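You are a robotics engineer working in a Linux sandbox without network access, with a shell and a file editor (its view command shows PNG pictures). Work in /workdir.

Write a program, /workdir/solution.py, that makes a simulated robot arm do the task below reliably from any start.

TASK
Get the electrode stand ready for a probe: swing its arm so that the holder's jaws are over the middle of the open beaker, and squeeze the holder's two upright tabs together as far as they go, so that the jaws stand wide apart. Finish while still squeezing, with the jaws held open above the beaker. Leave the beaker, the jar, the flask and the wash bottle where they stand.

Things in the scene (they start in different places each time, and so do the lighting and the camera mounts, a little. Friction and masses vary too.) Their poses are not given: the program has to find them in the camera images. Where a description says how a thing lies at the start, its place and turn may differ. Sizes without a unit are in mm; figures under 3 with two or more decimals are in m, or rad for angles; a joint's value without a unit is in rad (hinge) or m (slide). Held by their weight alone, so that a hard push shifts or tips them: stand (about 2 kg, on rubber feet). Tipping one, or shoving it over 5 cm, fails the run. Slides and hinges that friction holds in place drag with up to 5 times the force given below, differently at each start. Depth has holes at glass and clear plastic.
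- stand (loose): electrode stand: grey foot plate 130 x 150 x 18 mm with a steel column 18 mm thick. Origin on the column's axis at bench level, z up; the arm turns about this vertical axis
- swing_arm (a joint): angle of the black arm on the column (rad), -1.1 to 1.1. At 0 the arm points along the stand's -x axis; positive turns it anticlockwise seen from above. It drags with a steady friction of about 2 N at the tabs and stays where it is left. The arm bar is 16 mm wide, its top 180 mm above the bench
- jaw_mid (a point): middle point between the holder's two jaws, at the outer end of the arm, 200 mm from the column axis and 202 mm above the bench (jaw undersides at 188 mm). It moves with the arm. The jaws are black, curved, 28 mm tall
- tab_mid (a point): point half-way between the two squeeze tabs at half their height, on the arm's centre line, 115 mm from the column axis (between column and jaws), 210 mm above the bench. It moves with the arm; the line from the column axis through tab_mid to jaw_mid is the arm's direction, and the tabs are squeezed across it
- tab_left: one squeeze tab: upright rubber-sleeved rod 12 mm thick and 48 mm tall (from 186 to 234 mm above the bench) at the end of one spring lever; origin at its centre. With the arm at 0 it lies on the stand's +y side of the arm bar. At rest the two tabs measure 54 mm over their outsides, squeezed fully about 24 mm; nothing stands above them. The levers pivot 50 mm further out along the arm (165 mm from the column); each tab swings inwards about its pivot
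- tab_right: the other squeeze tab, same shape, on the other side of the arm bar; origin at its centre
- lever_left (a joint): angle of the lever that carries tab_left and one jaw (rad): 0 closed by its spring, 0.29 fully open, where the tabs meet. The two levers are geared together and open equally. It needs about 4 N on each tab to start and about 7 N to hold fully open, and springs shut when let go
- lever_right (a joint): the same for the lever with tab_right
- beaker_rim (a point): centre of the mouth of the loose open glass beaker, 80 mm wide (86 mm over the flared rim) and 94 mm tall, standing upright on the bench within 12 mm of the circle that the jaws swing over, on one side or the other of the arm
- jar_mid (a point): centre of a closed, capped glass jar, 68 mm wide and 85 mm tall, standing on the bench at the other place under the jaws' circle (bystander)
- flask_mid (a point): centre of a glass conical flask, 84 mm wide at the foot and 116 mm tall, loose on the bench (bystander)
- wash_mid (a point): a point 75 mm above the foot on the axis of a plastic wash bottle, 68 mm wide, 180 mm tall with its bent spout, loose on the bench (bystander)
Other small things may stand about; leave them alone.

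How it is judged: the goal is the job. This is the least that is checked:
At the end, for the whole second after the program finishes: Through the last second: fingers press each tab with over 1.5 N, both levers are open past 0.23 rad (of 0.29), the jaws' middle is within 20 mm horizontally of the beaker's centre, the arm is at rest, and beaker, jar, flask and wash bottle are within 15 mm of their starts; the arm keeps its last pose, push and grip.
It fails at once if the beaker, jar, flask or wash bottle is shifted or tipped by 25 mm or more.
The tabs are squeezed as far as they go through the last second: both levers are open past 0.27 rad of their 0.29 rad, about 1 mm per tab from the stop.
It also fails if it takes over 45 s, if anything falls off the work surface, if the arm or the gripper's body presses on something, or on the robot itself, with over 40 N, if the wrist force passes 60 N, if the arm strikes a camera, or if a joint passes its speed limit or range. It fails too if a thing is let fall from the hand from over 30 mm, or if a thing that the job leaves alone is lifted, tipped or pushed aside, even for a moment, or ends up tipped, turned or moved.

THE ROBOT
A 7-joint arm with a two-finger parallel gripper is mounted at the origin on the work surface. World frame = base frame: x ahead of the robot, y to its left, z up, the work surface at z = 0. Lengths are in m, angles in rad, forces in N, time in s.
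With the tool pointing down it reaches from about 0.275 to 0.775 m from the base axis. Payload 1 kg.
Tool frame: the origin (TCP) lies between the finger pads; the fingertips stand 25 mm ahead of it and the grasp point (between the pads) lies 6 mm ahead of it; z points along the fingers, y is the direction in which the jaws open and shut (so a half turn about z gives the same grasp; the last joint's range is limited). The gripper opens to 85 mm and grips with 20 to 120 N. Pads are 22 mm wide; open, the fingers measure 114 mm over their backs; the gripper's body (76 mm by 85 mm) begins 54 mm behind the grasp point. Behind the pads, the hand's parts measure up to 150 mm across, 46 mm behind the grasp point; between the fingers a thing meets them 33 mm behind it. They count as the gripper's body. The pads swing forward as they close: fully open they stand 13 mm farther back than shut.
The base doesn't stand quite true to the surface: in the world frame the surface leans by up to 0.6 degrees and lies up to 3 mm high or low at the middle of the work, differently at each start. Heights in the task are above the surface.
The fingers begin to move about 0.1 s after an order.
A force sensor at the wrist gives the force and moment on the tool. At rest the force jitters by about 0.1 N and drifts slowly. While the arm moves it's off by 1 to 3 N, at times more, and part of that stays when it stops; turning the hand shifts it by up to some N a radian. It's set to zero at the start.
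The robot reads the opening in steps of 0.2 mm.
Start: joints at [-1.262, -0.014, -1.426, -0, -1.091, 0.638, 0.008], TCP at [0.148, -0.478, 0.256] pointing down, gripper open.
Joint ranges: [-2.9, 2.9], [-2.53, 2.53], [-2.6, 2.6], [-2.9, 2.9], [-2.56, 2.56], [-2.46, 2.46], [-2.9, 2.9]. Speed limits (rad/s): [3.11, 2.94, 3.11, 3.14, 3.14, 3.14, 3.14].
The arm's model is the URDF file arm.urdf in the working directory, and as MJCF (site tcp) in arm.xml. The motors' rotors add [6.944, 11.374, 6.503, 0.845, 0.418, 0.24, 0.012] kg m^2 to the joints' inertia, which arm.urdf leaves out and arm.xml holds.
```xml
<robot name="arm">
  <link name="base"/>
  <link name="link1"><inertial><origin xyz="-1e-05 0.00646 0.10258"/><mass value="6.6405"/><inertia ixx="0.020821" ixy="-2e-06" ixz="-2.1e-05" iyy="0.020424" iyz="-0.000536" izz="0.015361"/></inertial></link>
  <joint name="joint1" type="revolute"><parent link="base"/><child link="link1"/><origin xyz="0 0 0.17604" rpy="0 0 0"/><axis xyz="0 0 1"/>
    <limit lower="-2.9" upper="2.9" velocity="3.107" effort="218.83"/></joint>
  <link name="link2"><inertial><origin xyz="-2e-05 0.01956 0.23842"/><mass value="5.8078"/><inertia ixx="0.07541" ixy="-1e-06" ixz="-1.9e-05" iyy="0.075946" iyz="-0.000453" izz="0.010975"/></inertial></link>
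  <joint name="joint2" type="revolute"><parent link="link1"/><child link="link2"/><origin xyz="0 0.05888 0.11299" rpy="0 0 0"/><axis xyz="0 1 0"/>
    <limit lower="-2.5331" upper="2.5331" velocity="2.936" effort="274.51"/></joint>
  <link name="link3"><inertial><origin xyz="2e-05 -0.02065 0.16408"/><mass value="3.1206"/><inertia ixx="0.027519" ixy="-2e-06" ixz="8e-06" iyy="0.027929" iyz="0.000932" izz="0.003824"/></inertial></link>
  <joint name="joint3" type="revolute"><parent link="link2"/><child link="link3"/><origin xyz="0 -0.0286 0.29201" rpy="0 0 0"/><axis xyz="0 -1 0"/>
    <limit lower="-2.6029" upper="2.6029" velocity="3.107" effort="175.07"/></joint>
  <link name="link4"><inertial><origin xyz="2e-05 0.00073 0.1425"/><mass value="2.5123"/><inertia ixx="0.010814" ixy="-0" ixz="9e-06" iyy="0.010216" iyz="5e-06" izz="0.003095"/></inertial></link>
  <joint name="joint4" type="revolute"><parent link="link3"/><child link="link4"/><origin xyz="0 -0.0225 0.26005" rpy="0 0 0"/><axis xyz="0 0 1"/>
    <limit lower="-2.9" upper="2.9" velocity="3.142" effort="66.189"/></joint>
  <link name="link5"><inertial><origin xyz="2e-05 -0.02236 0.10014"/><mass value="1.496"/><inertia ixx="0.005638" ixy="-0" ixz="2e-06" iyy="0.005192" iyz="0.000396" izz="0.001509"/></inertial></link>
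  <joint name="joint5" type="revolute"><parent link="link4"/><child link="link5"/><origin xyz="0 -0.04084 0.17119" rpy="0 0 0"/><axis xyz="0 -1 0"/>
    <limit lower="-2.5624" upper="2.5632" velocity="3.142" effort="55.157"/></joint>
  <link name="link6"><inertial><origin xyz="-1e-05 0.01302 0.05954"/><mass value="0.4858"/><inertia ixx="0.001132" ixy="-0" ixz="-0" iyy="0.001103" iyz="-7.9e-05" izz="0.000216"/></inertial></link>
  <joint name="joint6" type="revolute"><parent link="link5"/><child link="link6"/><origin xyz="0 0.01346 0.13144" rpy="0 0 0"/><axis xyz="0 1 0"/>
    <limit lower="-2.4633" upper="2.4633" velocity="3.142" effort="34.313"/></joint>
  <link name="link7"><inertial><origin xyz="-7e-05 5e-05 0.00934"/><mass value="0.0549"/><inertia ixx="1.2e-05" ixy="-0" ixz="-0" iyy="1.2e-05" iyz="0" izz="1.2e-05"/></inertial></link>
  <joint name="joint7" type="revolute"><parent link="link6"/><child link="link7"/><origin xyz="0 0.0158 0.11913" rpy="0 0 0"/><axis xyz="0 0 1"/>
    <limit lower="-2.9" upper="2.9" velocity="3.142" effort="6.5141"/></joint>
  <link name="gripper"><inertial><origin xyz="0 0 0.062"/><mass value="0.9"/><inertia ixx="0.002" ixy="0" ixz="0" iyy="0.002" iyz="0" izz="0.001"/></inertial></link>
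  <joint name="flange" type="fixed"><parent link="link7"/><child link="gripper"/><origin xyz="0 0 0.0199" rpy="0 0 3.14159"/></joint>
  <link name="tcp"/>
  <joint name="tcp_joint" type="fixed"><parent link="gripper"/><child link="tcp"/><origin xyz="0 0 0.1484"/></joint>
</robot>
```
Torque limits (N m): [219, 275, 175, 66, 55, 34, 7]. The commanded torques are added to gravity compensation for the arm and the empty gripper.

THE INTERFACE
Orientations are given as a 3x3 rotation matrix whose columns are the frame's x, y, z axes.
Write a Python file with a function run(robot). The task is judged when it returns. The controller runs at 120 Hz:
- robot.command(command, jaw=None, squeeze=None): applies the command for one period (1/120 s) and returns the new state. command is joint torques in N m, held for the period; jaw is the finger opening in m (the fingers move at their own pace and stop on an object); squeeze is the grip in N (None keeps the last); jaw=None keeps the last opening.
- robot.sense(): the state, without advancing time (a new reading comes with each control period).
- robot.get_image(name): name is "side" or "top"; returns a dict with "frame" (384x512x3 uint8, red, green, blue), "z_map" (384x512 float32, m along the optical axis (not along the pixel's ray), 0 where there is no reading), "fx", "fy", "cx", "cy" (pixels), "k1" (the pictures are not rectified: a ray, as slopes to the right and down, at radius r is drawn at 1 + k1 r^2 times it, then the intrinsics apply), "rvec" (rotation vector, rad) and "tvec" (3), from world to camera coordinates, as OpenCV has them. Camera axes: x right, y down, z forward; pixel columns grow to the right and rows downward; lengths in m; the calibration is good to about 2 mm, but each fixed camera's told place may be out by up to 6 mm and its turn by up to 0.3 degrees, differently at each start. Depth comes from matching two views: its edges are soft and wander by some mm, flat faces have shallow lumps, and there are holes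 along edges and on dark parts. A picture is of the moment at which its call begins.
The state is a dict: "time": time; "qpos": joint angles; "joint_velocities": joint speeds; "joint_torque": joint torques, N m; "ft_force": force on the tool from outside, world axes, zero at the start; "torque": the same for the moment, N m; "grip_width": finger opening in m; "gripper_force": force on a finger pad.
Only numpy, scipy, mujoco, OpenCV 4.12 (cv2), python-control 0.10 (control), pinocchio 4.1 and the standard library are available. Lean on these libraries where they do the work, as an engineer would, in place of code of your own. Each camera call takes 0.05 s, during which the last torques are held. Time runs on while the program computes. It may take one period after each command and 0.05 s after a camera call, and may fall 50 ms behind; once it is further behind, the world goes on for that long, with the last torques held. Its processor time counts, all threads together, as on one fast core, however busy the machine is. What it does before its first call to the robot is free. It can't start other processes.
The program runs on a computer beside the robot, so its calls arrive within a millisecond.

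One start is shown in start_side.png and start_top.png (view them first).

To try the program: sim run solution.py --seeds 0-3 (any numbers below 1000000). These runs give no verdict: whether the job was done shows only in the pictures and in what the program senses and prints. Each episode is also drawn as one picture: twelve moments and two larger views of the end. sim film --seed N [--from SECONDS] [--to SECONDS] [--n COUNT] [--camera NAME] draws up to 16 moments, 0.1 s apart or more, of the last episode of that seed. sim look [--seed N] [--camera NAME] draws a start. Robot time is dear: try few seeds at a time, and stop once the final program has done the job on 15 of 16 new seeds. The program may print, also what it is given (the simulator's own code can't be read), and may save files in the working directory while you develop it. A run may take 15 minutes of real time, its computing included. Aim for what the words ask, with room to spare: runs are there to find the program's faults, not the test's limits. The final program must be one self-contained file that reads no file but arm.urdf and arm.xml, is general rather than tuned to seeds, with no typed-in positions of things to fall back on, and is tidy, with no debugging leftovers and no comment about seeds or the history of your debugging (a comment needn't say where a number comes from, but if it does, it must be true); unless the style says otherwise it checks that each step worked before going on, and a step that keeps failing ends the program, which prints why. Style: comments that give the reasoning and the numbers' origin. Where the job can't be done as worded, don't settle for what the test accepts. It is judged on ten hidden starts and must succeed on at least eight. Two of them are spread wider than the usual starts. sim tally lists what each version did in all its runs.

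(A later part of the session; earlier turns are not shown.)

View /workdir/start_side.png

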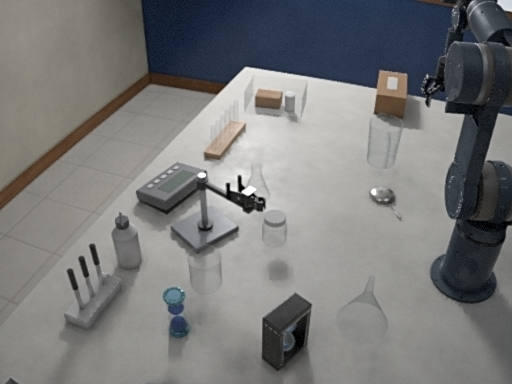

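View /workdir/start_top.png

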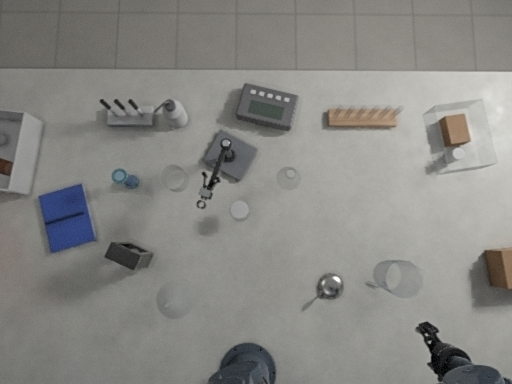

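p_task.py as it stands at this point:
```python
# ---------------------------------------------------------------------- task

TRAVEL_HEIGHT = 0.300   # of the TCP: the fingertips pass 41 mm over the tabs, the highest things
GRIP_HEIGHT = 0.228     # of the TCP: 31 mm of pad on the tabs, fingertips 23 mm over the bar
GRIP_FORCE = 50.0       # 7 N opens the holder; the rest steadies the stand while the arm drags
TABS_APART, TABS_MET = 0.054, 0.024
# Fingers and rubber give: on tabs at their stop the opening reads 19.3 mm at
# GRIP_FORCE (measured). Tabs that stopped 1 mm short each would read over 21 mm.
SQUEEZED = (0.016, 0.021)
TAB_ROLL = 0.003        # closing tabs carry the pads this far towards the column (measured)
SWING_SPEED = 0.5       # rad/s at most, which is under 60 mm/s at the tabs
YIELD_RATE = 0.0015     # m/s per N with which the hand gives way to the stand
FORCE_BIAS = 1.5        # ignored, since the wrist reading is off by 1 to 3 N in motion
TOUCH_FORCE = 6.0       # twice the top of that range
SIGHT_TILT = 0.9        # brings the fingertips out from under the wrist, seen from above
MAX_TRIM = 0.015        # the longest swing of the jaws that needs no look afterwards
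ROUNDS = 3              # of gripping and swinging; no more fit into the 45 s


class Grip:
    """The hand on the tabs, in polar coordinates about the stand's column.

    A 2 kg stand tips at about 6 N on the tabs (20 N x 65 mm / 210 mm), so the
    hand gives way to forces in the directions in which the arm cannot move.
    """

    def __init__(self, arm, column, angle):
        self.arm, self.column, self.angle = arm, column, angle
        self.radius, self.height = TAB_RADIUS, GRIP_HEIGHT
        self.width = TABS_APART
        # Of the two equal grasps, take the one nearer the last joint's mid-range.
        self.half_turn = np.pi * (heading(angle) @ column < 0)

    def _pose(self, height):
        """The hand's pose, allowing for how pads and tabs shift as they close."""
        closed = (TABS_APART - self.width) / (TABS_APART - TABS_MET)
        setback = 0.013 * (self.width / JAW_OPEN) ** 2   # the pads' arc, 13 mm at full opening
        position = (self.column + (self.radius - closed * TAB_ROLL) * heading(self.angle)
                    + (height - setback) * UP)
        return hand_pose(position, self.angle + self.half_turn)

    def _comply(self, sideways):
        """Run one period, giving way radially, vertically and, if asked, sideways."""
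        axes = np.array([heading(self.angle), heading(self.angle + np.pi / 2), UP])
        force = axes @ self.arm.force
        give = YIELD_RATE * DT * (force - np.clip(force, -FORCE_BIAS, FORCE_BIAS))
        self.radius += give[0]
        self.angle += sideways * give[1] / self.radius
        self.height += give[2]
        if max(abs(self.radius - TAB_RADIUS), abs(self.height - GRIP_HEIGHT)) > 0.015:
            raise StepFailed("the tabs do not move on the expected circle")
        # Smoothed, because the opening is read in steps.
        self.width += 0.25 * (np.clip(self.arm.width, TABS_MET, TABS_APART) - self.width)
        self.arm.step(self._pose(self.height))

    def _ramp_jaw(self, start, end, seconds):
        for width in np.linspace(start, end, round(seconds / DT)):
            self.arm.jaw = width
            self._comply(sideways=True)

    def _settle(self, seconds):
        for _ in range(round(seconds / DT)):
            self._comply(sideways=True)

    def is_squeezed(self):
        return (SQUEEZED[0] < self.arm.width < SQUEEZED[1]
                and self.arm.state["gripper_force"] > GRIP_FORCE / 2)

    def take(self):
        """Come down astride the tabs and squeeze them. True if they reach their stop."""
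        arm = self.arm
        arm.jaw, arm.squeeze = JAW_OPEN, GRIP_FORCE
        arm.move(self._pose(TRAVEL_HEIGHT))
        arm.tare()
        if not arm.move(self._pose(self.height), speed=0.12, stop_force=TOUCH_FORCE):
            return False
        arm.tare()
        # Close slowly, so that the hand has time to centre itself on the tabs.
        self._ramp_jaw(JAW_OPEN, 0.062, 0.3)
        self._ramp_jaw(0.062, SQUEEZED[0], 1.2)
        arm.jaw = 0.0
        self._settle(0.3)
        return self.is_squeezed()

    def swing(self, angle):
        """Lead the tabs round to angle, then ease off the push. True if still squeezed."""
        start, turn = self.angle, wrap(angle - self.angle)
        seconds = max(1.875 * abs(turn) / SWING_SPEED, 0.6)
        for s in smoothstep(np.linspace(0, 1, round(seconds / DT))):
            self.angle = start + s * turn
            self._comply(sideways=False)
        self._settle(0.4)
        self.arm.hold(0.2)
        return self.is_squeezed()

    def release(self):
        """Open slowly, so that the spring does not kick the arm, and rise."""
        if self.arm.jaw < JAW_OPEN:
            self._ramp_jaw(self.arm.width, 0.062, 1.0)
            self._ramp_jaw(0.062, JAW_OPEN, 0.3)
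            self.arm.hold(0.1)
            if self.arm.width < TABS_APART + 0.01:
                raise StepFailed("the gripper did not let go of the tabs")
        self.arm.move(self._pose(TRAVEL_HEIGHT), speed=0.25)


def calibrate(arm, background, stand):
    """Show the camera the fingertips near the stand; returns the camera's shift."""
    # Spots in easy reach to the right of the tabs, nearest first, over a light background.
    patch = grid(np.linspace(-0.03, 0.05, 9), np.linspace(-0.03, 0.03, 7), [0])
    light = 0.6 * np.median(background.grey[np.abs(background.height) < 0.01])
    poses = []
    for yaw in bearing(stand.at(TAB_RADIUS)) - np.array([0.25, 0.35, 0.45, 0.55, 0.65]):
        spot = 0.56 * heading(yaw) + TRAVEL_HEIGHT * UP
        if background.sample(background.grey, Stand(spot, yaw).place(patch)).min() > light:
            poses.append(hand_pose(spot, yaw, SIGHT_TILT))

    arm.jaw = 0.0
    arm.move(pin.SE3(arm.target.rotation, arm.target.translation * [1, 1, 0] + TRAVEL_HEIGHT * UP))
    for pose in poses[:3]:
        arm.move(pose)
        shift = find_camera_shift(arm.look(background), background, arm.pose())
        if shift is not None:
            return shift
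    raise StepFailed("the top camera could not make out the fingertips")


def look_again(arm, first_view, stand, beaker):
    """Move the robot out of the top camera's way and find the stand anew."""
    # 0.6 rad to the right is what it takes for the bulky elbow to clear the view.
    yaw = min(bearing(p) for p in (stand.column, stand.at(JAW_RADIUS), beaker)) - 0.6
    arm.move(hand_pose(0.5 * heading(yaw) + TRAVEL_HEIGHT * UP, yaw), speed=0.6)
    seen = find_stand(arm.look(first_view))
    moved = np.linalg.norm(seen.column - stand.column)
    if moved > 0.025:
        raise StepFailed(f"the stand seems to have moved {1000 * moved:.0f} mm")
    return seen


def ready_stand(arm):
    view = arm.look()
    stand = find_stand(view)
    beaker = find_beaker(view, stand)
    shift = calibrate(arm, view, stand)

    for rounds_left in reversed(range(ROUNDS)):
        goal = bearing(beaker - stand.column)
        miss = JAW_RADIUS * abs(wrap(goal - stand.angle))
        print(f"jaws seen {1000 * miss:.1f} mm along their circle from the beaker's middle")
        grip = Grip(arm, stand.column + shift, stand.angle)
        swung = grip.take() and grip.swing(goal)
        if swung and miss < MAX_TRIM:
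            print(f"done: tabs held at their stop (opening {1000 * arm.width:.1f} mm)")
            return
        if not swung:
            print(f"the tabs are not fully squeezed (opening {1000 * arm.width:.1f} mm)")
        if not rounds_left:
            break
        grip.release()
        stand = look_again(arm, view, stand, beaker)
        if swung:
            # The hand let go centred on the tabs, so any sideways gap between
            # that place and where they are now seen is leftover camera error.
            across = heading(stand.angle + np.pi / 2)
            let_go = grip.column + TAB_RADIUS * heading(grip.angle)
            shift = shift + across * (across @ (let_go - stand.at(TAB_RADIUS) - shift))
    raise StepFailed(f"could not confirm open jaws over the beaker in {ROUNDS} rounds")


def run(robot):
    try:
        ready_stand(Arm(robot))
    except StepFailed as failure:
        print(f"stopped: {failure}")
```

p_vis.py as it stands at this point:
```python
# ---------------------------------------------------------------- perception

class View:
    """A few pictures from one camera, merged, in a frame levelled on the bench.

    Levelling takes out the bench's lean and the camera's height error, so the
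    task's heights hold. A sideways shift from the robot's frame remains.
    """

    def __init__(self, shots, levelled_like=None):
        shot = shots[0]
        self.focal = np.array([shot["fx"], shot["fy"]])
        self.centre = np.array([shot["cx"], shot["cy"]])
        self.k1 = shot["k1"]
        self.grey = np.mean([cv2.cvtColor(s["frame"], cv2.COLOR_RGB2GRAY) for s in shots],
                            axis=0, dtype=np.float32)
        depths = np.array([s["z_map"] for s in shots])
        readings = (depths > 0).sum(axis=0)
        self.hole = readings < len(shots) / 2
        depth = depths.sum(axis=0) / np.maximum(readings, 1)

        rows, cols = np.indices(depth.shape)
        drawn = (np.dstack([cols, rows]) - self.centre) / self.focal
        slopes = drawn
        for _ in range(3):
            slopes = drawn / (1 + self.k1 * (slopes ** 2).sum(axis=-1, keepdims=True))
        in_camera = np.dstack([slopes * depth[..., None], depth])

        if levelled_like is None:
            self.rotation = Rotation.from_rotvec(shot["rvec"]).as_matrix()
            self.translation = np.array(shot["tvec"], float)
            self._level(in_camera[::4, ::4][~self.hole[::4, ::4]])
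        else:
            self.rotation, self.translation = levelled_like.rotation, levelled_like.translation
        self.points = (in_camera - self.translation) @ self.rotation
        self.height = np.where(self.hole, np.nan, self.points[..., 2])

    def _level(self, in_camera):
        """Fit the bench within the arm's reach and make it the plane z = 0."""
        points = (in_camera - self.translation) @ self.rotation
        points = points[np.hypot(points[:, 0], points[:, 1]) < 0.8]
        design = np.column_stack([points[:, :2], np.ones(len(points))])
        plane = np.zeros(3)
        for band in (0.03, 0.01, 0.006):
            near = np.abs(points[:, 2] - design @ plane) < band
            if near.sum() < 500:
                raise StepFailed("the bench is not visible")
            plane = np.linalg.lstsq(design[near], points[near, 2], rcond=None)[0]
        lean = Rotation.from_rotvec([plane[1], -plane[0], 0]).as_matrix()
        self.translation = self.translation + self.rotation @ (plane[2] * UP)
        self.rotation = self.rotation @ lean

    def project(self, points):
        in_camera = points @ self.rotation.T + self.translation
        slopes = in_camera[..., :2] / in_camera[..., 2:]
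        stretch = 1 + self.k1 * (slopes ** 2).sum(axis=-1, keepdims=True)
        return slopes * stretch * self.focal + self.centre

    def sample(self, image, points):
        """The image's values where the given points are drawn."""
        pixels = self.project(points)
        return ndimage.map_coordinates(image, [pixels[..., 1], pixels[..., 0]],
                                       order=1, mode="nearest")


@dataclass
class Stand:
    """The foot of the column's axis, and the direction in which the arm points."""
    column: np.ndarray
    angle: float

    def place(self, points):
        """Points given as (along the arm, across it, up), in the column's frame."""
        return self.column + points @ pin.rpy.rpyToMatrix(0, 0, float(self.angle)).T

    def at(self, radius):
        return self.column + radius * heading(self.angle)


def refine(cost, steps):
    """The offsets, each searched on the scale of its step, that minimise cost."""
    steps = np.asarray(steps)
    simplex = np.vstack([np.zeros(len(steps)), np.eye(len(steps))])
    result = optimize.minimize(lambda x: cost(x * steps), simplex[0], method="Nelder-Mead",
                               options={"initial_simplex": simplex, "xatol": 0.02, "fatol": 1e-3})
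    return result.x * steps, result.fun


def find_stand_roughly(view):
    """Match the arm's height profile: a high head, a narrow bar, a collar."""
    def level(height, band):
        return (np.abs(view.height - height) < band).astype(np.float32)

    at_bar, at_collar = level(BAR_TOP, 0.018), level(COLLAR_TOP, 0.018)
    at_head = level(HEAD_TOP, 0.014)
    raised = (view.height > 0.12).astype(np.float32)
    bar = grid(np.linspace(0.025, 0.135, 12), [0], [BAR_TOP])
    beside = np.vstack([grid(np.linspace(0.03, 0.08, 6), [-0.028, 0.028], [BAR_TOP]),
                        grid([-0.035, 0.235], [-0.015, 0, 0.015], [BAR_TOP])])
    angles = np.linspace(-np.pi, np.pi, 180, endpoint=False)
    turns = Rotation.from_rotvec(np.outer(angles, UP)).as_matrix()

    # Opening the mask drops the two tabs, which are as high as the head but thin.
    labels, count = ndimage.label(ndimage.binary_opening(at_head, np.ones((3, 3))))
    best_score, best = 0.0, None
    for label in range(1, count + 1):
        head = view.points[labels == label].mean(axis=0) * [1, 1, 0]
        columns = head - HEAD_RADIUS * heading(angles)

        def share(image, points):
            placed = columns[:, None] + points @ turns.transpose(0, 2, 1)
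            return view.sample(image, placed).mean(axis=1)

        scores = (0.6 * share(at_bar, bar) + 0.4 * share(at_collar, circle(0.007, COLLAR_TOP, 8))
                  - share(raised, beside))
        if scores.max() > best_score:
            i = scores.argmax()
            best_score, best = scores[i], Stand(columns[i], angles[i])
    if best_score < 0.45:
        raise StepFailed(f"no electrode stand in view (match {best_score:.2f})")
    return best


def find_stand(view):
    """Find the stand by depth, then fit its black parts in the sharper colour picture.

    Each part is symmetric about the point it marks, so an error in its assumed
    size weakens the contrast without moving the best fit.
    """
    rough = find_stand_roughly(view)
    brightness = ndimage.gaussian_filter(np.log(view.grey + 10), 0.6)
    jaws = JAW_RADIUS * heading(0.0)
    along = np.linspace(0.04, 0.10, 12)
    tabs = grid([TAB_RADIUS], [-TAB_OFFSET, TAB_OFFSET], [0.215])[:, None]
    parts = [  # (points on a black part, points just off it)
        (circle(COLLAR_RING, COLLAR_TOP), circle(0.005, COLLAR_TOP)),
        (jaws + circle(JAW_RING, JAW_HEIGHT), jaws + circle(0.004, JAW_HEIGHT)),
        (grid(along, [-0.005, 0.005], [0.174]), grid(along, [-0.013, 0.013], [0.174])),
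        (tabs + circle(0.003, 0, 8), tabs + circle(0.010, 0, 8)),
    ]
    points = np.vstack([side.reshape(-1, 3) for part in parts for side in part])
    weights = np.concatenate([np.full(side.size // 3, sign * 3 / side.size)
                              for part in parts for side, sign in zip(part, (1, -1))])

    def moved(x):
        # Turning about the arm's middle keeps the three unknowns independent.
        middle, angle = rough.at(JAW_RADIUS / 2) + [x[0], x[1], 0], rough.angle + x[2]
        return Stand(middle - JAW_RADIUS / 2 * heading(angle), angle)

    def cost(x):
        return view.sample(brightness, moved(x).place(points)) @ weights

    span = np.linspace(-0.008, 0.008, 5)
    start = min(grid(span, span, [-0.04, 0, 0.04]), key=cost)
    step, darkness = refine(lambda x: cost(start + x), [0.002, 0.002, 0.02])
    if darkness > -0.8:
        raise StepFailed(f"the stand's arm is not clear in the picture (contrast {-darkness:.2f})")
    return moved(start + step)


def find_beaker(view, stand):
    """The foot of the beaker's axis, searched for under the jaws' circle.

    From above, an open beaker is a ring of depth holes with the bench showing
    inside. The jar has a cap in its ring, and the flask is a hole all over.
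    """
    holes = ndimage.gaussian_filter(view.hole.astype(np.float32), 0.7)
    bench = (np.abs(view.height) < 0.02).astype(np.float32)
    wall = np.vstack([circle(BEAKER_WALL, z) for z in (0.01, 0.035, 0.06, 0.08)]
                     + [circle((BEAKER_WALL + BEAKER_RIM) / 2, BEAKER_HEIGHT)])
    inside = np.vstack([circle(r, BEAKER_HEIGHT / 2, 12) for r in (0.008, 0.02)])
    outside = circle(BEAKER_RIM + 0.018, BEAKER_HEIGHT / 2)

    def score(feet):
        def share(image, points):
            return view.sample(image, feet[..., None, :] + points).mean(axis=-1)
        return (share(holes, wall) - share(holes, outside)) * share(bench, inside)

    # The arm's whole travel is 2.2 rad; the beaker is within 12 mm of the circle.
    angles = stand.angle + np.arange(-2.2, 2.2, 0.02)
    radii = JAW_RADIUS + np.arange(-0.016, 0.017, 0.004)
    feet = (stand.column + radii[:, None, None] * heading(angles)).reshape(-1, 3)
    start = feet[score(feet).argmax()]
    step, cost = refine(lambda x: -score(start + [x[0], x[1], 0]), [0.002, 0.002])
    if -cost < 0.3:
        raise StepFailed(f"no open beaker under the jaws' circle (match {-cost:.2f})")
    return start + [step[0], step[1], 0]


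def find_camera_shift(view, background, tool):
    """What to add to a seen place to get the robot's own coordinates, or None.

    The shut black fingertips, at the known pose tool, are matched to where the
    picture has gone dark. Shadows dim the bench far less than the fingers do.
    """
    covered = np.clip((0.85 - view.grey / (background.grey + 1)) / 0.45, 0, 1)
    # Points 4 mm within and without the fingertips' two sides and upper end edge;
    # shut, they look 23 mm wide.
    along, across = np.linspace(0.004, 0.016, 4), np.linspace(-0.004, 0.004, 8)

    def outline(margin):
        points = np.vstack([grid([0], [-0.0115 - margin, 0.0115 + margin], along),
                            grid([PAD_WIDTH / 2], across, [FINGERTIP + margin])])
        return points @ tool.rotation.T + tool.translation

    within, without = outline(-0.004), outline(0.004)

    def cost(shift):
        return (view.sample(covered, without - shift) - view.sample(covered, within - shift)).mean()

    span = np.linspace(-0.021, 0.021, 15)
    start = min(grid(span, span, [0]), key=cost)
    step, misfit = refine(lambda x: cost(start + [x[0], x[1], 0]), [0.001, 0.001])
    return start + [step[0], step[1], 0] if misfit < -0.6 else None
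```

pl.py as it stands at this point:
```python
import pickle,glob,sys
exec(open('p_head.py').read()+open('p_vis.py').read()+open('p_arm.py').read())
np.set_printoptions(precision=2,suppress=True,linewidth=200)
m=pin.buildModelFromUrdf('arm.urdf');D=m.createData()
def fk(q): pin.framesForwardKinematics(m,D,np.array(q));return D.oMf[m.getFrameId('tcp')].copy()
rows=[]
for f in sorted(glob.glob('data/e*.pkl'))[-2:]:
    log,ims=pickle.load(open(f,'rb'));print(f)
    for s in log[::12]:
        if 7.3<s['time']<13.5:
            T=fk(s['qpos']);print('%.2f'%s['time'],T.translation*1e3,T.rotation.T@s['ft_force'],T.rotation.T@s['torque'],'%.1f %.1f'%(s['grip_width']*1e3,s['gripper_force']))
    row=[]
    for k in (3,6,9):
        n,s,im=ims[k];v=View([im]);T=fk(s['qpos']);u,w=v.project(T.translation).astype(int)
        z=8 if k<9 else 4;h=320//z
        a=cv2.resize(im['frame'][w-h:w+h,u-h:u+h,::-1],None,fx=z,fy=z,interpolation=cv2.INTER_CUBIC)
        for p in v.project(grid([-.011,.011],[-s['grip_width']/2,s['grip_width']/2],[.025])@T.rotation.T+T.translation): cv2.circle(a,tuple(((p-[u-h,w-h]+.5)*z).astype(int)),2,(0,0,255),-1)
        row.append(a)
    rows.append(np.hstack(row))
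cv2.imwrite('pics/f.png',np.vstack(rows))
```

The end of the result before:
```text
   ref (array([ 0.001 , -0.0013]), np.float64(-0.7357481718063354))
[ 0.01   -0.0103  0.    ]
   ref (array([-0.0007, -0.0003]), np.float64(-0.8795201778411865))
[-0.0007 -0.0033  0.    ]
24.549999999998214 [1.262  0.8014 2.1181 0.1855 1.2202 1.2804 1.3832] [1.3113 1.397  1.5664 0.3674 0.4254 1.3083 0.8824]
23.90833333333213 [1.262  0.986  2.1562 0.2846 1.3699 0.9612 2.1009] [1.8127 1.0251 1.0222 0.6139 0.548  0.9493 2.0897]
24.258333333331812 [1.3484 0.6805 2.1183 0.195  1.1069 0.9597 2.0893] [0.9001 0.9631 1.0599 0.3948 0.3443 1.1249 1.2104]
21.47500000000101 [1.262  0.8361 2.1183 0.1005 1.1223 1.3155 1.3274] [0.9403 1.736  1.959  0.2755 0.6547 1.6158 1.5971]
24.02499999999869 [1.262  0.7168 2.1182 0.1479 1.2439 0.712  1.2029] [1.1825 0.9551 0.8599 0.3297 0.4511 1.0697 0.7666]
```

```bash
cd /workdir; sed -i 's/0.6 rad to the right is what it takes for the bulky elbow to clear the view./Turning 0.6 rad to the right takes the bulky elbow out of the way too./' p_task.py
sed -i 's/np.linspace(-0.021, 0.021, 15)/np.linspace(-0.024, 0.024, 17)/; s/if misfit < -0.6/if misfit < -0.5/' p_vis.py
cat > p_dbg.py <<'E'
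import pickle,time
class Spy:
    def __init__(s,r): s.r=r;s.log=[];s.im=[]
    def sense(s): return s.r.sense()
    def command(s,*a,**k):
        st=s.r.command(*a,**k);s.log.append(st);return st
    def get_image(s,n):
        i=s.r.get_image(n);s.im.append((n,s.r.sense(),i));return i
def tr(f,extra=lambda *a:''):
    def g(*a,**k):
        r=f(*a,**k);print(f.__name__,r,extra(*a));return r
    return g
find_stand=tr(find_stand);find_beaker=tr(find_beaker);find_camera_shift=tr(find_camera_shift)
_r=refine
def refine(c,s):
    r=_r(c,s);print('  q %.2f'%r[1],end=' ');return r
ex=lambda g,*a:('%.1f ang %.4f r %.4f h %.4f'%(g.arm.state['time'],g.angle,g.radius,g.height),g.arm.force,g.arm.width)
Grip.take=tr(Grip.take,ex);Grip.swing=tr(Grip.swing,ex);Grip.release=tr(Grip.release,ex)
_run=run
def run(robot):
    np.set_printoptions(precision=4,suppress=True)
    robot=Spy(robot);robot.get_image('side');_run(robot);robot.get_image('side');robot.get_image('top')
    pickle.dump((robot.log,robot.im),open('data/g%d.pkl'%time.time_ns(),'wb'))
E
cat p_head.py p_vis.py p_arm.py p_task.py > solution.py; cat solution.py p_dbg.py > dbg.py; sim run dbg.py --seeds 1-4
```

```text
seed 1: ran (23.11 s, 0.84 s of it while the program computed)
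  peaks (forces smoothed over 0.04 s; joint_speed as a share of its limit): {'wrist_N': 8.32, 'joint_speed': 0.41}
  printed:
      q -2.65 find_stand Stand(column=array([0.6327, 0.034 , 0.    ]), angle=np.float64(-2.7137844385341174)) 
      q -0.67 find_beaker [0.4315 0.056  0.    ] 
      q -0.78 find_camera_shift [ 0.0105 -0.0102  0.    ] 
    jaws seen 107.3 mm along their circle from the beaker's middle
    take True ('8.8 ang -2.7249 r 0.1155 h 0.2275', array([ 1.2453, -0.8023,  0.4173]), 0.019200000000000002)
    swing True ('11.4 ang -3.2391 r 0.1159 h 0.2281', array([-0.6603,  2.7326, -4.324 ]), 0.019200000000000002)
    release None ('13.4 ang -3.2500 r 0.1161 h 0.2276', array([ 0.2617, -0.2379,  0.1165]), 0.085056)
      q -2.58 find_stand Stand(column=array([0.6311, 0.0342, 0.    ]), angle=np.float64(3.0433241221956338)) 
    jaws seen 2.1 mm along their circle from the beaker's middle
    take True ('20.4 ang 3.0434 r 0.1157 h 0.2276', array([2.4497, 2.5048, 1.5764]), 0.019200000000000002)
    swing True ('21.6 ang 3.0466 r 0.1140 h 0.2279', array([-0.3822,  3.8434,  1.8739]), 0.019200000000000002)
    done: tabs held at their stop (opening 19.2 mm)
seed 2: ran (23.32 s, 0.82 s of it while the program computed)
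  peaks (forces smoothed over 0.04 s; joint_speed as a share of its limit): {'wrist_N': 6.32, 'joint_speed': 0.42}
  printed:
      q -2.53 find_stand Stand(column=array([0.6854, 0.0001, 0.    ]), angle=np.float64(-3.0468703020466563)) 
      q -0.74 find_beaker [0.5175 0.1016 0.    ] 
      q -0.90 find_camera_shift [-0.0044 -0.0033  0.    ] 
    jaws seen 127.6 mm along their circle from the beaker's middle
    take True ('8.6 ang -3.0509 r 0.1151 h 0.2276', array([ 3.1964, -0.8713,  1.2496]), 0.019200000000000002)
    swing True ('11.6 ang -3.6850 r 0.1142 h 0.2283', array([1.0519, 0.352 , 0.9776]), 0.019008)
    release None ('13.6 ang -3.6886 r 0.1142 h 0.2283', array([ 0.0426, -0.2201,  0.1216]), 0.085056)
      q -2.41 find_stand Stand(column=array([0.6892, 0.0064, 0.    ]), angle=np.float64(2.650446646488635)) 
    jaws seen 2.9 mm along their circle from the beaker's middle
    take True ('20.6 ang 2.6487 r 0.1156 h 0.2275', array([2.6008, 1.2022, 1.3028]), 0.019200000000000002)
    swing True ('21.8 ang 2.6477 r 0.1131 h 0.2278', array([-1.2326, -1.9373,  1.9225]), 0.019200000000000002)
    done: tabs held at their stop (opening 19.2 mm)
seed 3: ran (26.44 s, 0.89 s of it while the program computed)
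  peaks (forces smoothed over 0.04 s; joint_speed as a share of its limit): {'wrist_N': 8.25, 'joint_speed': 0.39}
  printed:
      q -2.55 find_stand Stand(column=array([ 0.6351, -0.1565,  0.    ]), angle=np.float64(2.983739643880924)) 
      q -0.80 find_beaker [ 0.4817 -0.2864  0.    ] 
      q -0.75 find_camera_shift [-0.0007  0.0026  0.    ] 
    jaws seen 172.1 mm along their circle from the beaker's middle
    take True ('8.3 ang 2.9820 r 0.1155 h 0.2275', array([2.969 , 1.7448, 1.4239]), 0.018816)
    swing True ('12.1 ang 3.8442 r 0.1145 h 0.2277', array([-1.0309, -0.6904,  1.4204]), 0.018816)
    release None ('14.1 ang 3.8516 r 0.1144 h 0.2279', array([-0.6147,  0.0382,  0.0141]), 0.085056)
      q -2.74 find_stand Stand(column=array([ 0.6415, -0.1663,  0.    ]), angle=np.float64(-2.5353975574170606)) 
    jaws seen 7.6 mm along their circle from the beaker's middle
    take True ('23.8 ang -2.5449 r 0.1150 h 0.2270', array([ 2.5814, -1.6296, -3.7203]), 0.018816)
    swing True ('25.0 ang -2.5110 r 0.1141 h 0.2283', array([-0.1221,  2.6528, -7.4393]), 0.018816)
    done: tabs held at their stop (opening 18.8 mm)
seed 4: ran (25.51 s, 0.94 s of it while the program computed)
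  peaks (forces smoothed over 0.04 s; joint_speed as a share of its limit): {'wrist_N': 5.6, 'joint_speed': 0.48}
  printed:
      q -2.36 find_stand Stand(column=array([0.7142, 0.0508, 0.    ]), angle=np.float64(-2.9843590493975625)) 
      q -0.76 find_beaker [ 0.5784 -0.0943  0.    ] 
      q -0.84 find_camera_shift [0.0098 0.0004 0.    ] 
    jaws seen 132.2 mm along their circle from the beaker's middle
    take True ('8.7 ang -2.9873 r 0.1142 h 0.2281', array([ 4.0316, -1.3807, -0.1642]), 0.019392)
    swing True ('11.8 ang -2.3387 r 0.1121 h 0.2280', array([ 2.0648, -1.6414, -3.8984]), 0.019392)
    release None ('13.8 ang -2.3308 r 0.1124 h 0.2274', array([-0.131 ,  0.0414, -0.0482]), 0.085056)
      q -2.52 find_stand Stand(column=array([0.7139, 0.0499, 0.    ]), angle=np.float64(-2.3082859321017386)) 
    jaws seen 3.4 mm along their circle from the beaker's middle
    take True ('22.9 ang -2.3066 r 0.1143 h 0.2283', array([ 3.5627, -1.8824, -0.0407]), 0.019392)
    swing True ('24.1 ang -2.3140 r 0.1139 h 0.2283', array([ 2.3413, -1.098 , -3.0089]), 0.019392)
    done: tabs held at their stop (opening 19.4 mm)
seed 1 drawn, picture: /workdir/pics/film_10_1.png
seed 2 drawn, picture: /workdir/pics/film_10_2.png
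seed 3 drawn, picture: /workdir/pics/film_10_3.png
seed 4 drawn, picture: /workdir/pics/film_10_4.png
4 run
```

```bash
cd /workdir; cat > pl.py <<'E'
import pickle,glob,sys
exec(open('solution.py').read())
m=pin.buildModelFromUrdf('arm.urdf');D=m.createData()
def fk(q): pin.framesForwardKinematics(m,D,np.array(q));return D.oMf[m.getFrameId('tcp')].copy()
rows=[]
for f in sorted(glob.glob('data/g*.pkl'))[-int(sys.argv[1]):]:
    log,ims=pickle.load(open(f,'rb'));print(f,log[-1]['time'])
    t=np.array([s['time'] for s in log]);T=[fk(s['qpos']) for s in log]
    F=np.array([x.rotation.T@s['ft_force'] for x,s in zip(T,log)]);M=np.array([x.rotation.T@s['torque'] for x,s in zip(T,log)])
    M=M-np.cross([0,0,.16],F)*[1,1,0]
    im=np.full((440,1800,3),255,'u1')
    def pl(y,c,y0): cv2.polylines(im,[np.c_[(t-6)*88,y0-y].astype('i4')],0,c)
    for k in range(-10,11,5): pl(0*t+k*12,(220,)*3,140);pl(0*t+k*8,(220,)*3,350)
    for i,c in enumerate([(0,0,255),(0,160,0),(255,0,0)]): pl(F[:,i]*12,c,140);pl(M[:,i]*80,c,350)
    pl(np.array([s['grip_width'] for s in log])*1000,(0,0,0),440);pl((np.array([x.translation[2] for x in T])-.228)*1e4,(200,0,200),280)
    cv2.putText(im,'%.1f'%t[-1],(5,20),0,.7,0);rows.append(im)
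cv2.imwrite('pics/f.png',np.vstack(rows))
E
python pl.py 4; sim film --seed 3 --from 7.5 --to 14 --n 12 --camera side
```

View /workdir/pics/f.png

View /workdir/pics/film_10_3.png

```text
data/g1799217202722117331.pkl 21.8
data/g1799217206556167675.pkl 21.6333
data/g1799217207877015166.pkl 24.1083
data/g1799217209012549669.pkl 24.9917
picture: /workdir/pics/part_0_3.png
```

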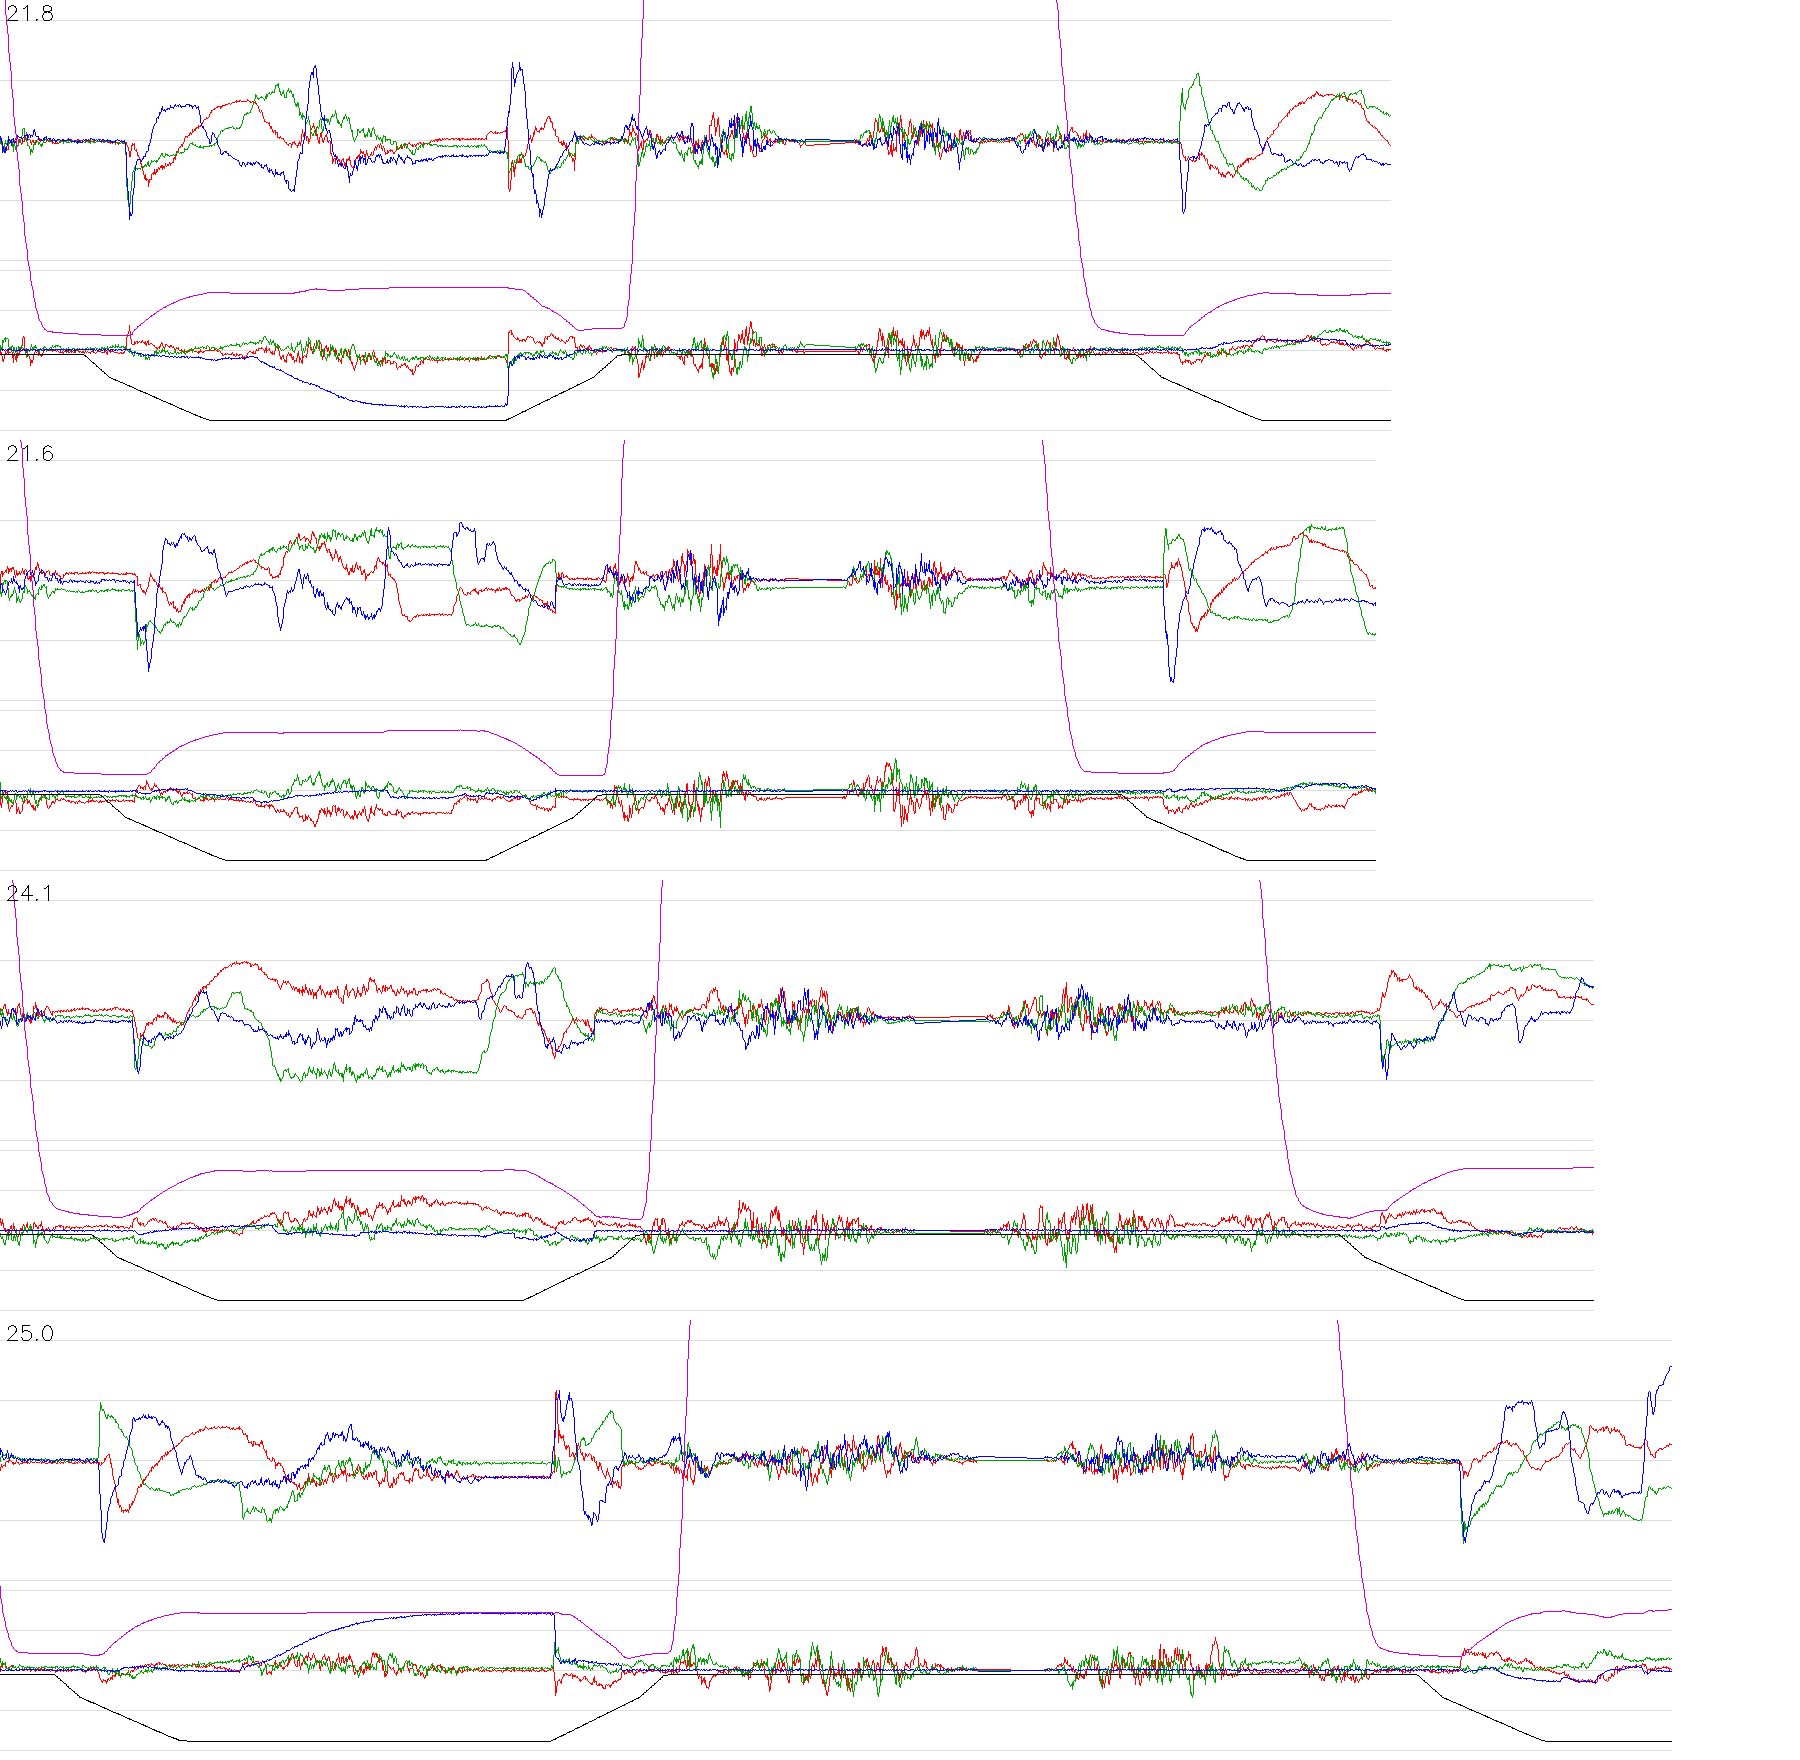

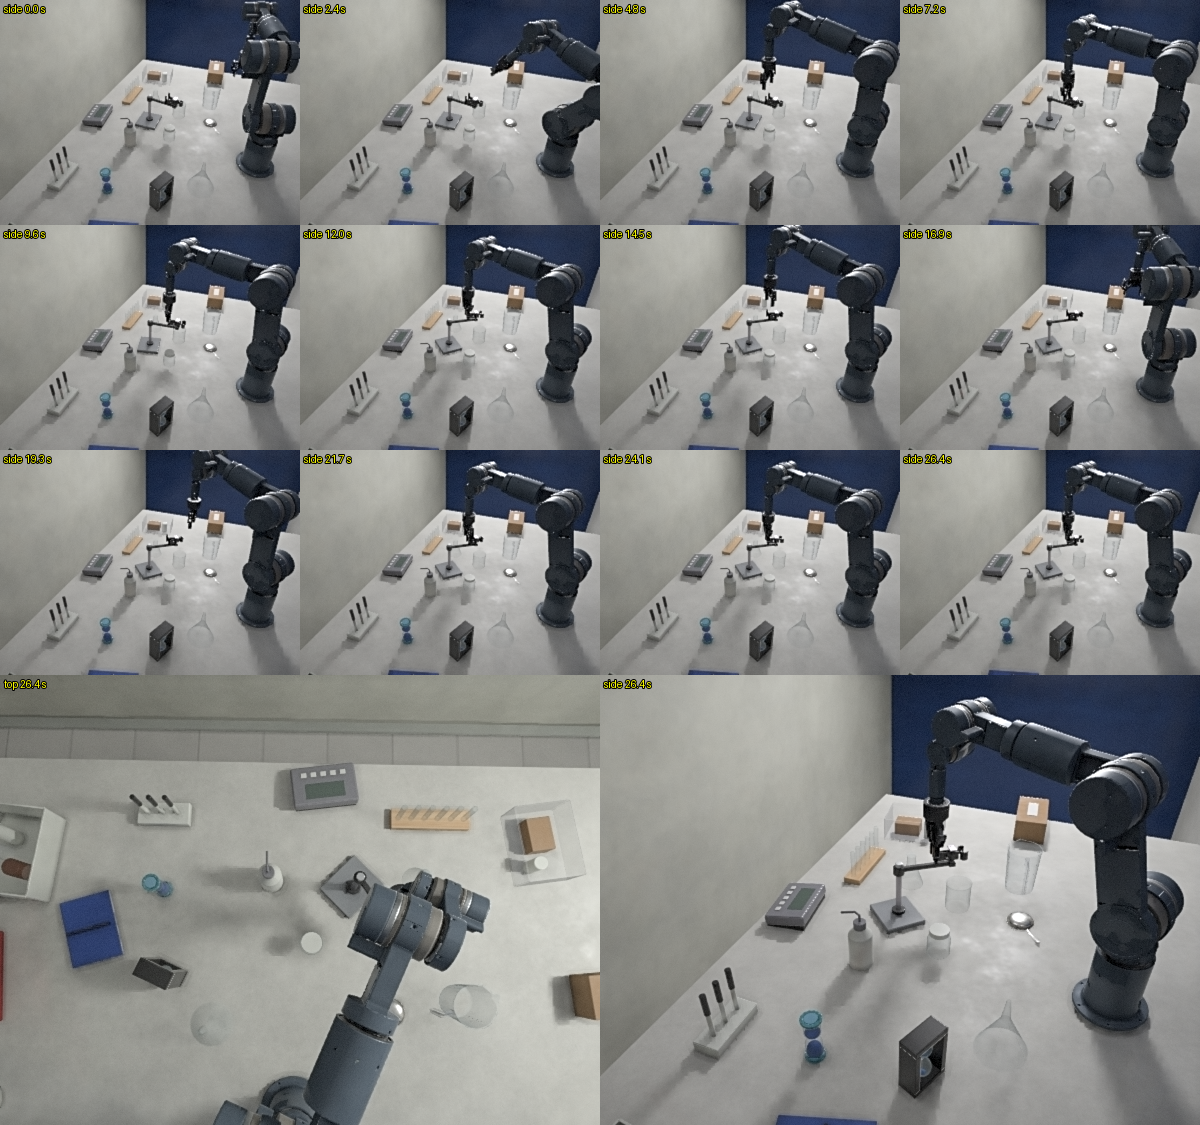

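```bash
cd /workdir; cat > plate.py <<'E'
import pickle,glob,sys
exec(open('solution.py').read())
def plate(v,s):
    m=(abs(v.height-.018)<.008)&(np.linalg.norm(v.points[...,:2]-s.column[:2],axis=-1)<.12)
    m=ndimage.binary_opening(m,np.ones((3,3)))
    r=cv2.minAreaRect((v.points[m][:,:2]*1e3).astype('f4'));return np.round(np.r_[r[0],r[1],r[2]],1)
for f in sorted(glob.glob('data/g*.pkl'))[-int(sys.argv[1]):]:
    log,ims=pickle.load(open(f,'rb'));print(log[-1]['time'])
    a=View([i[2] for i in ims[1:4]]);b=View([i[2] for i in ims[7:10]],a)
    for v in a,b: s=find_stand(v);print(plate(v,s),s.column*1e3,np.degrees(s.angle))
E
python plate.py 4
```

View /workdir/pics/part_0_3.png

```text
21.8
[691.   -0.9 136.8 150.5   5.5] [6.85449895e+02 9.89254728e-02 0.00000000e+00] -174.57280903102375
[696.    3.5 152.5 133.4  60.6] [689.24920641   6.42152368   0.        ] 151.85940666840128
21.6333
[638.3  35.2 135.6 153.5  29. ] [632.65227581  34.04645616   0.        ] -155.4883948362847
[635.9  35.6 132.5 154.3  26.2] [631.11575862  34.20755257   0.        ] 174.36962789216582
24.1083
[718.1  48.8 133.6 154.1   8.8] [714.1987697   50.76134811   0.        ] -170.9911780821547
[718.6  48.  129.  151.7   9.5] [713.90134631  49.89019263   0.        ] -132.25504181885094
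24.9917
[ 641.3 -158.   148.5  130.3   89.4] [ 635.12395871 -156.45616462    0.        ] 170.9556887602442
[ 645.6 -165.1  130.6  151.1   45.1] [ 641.47889991 -166.31312452    0.        ] -145.2675794277754
```

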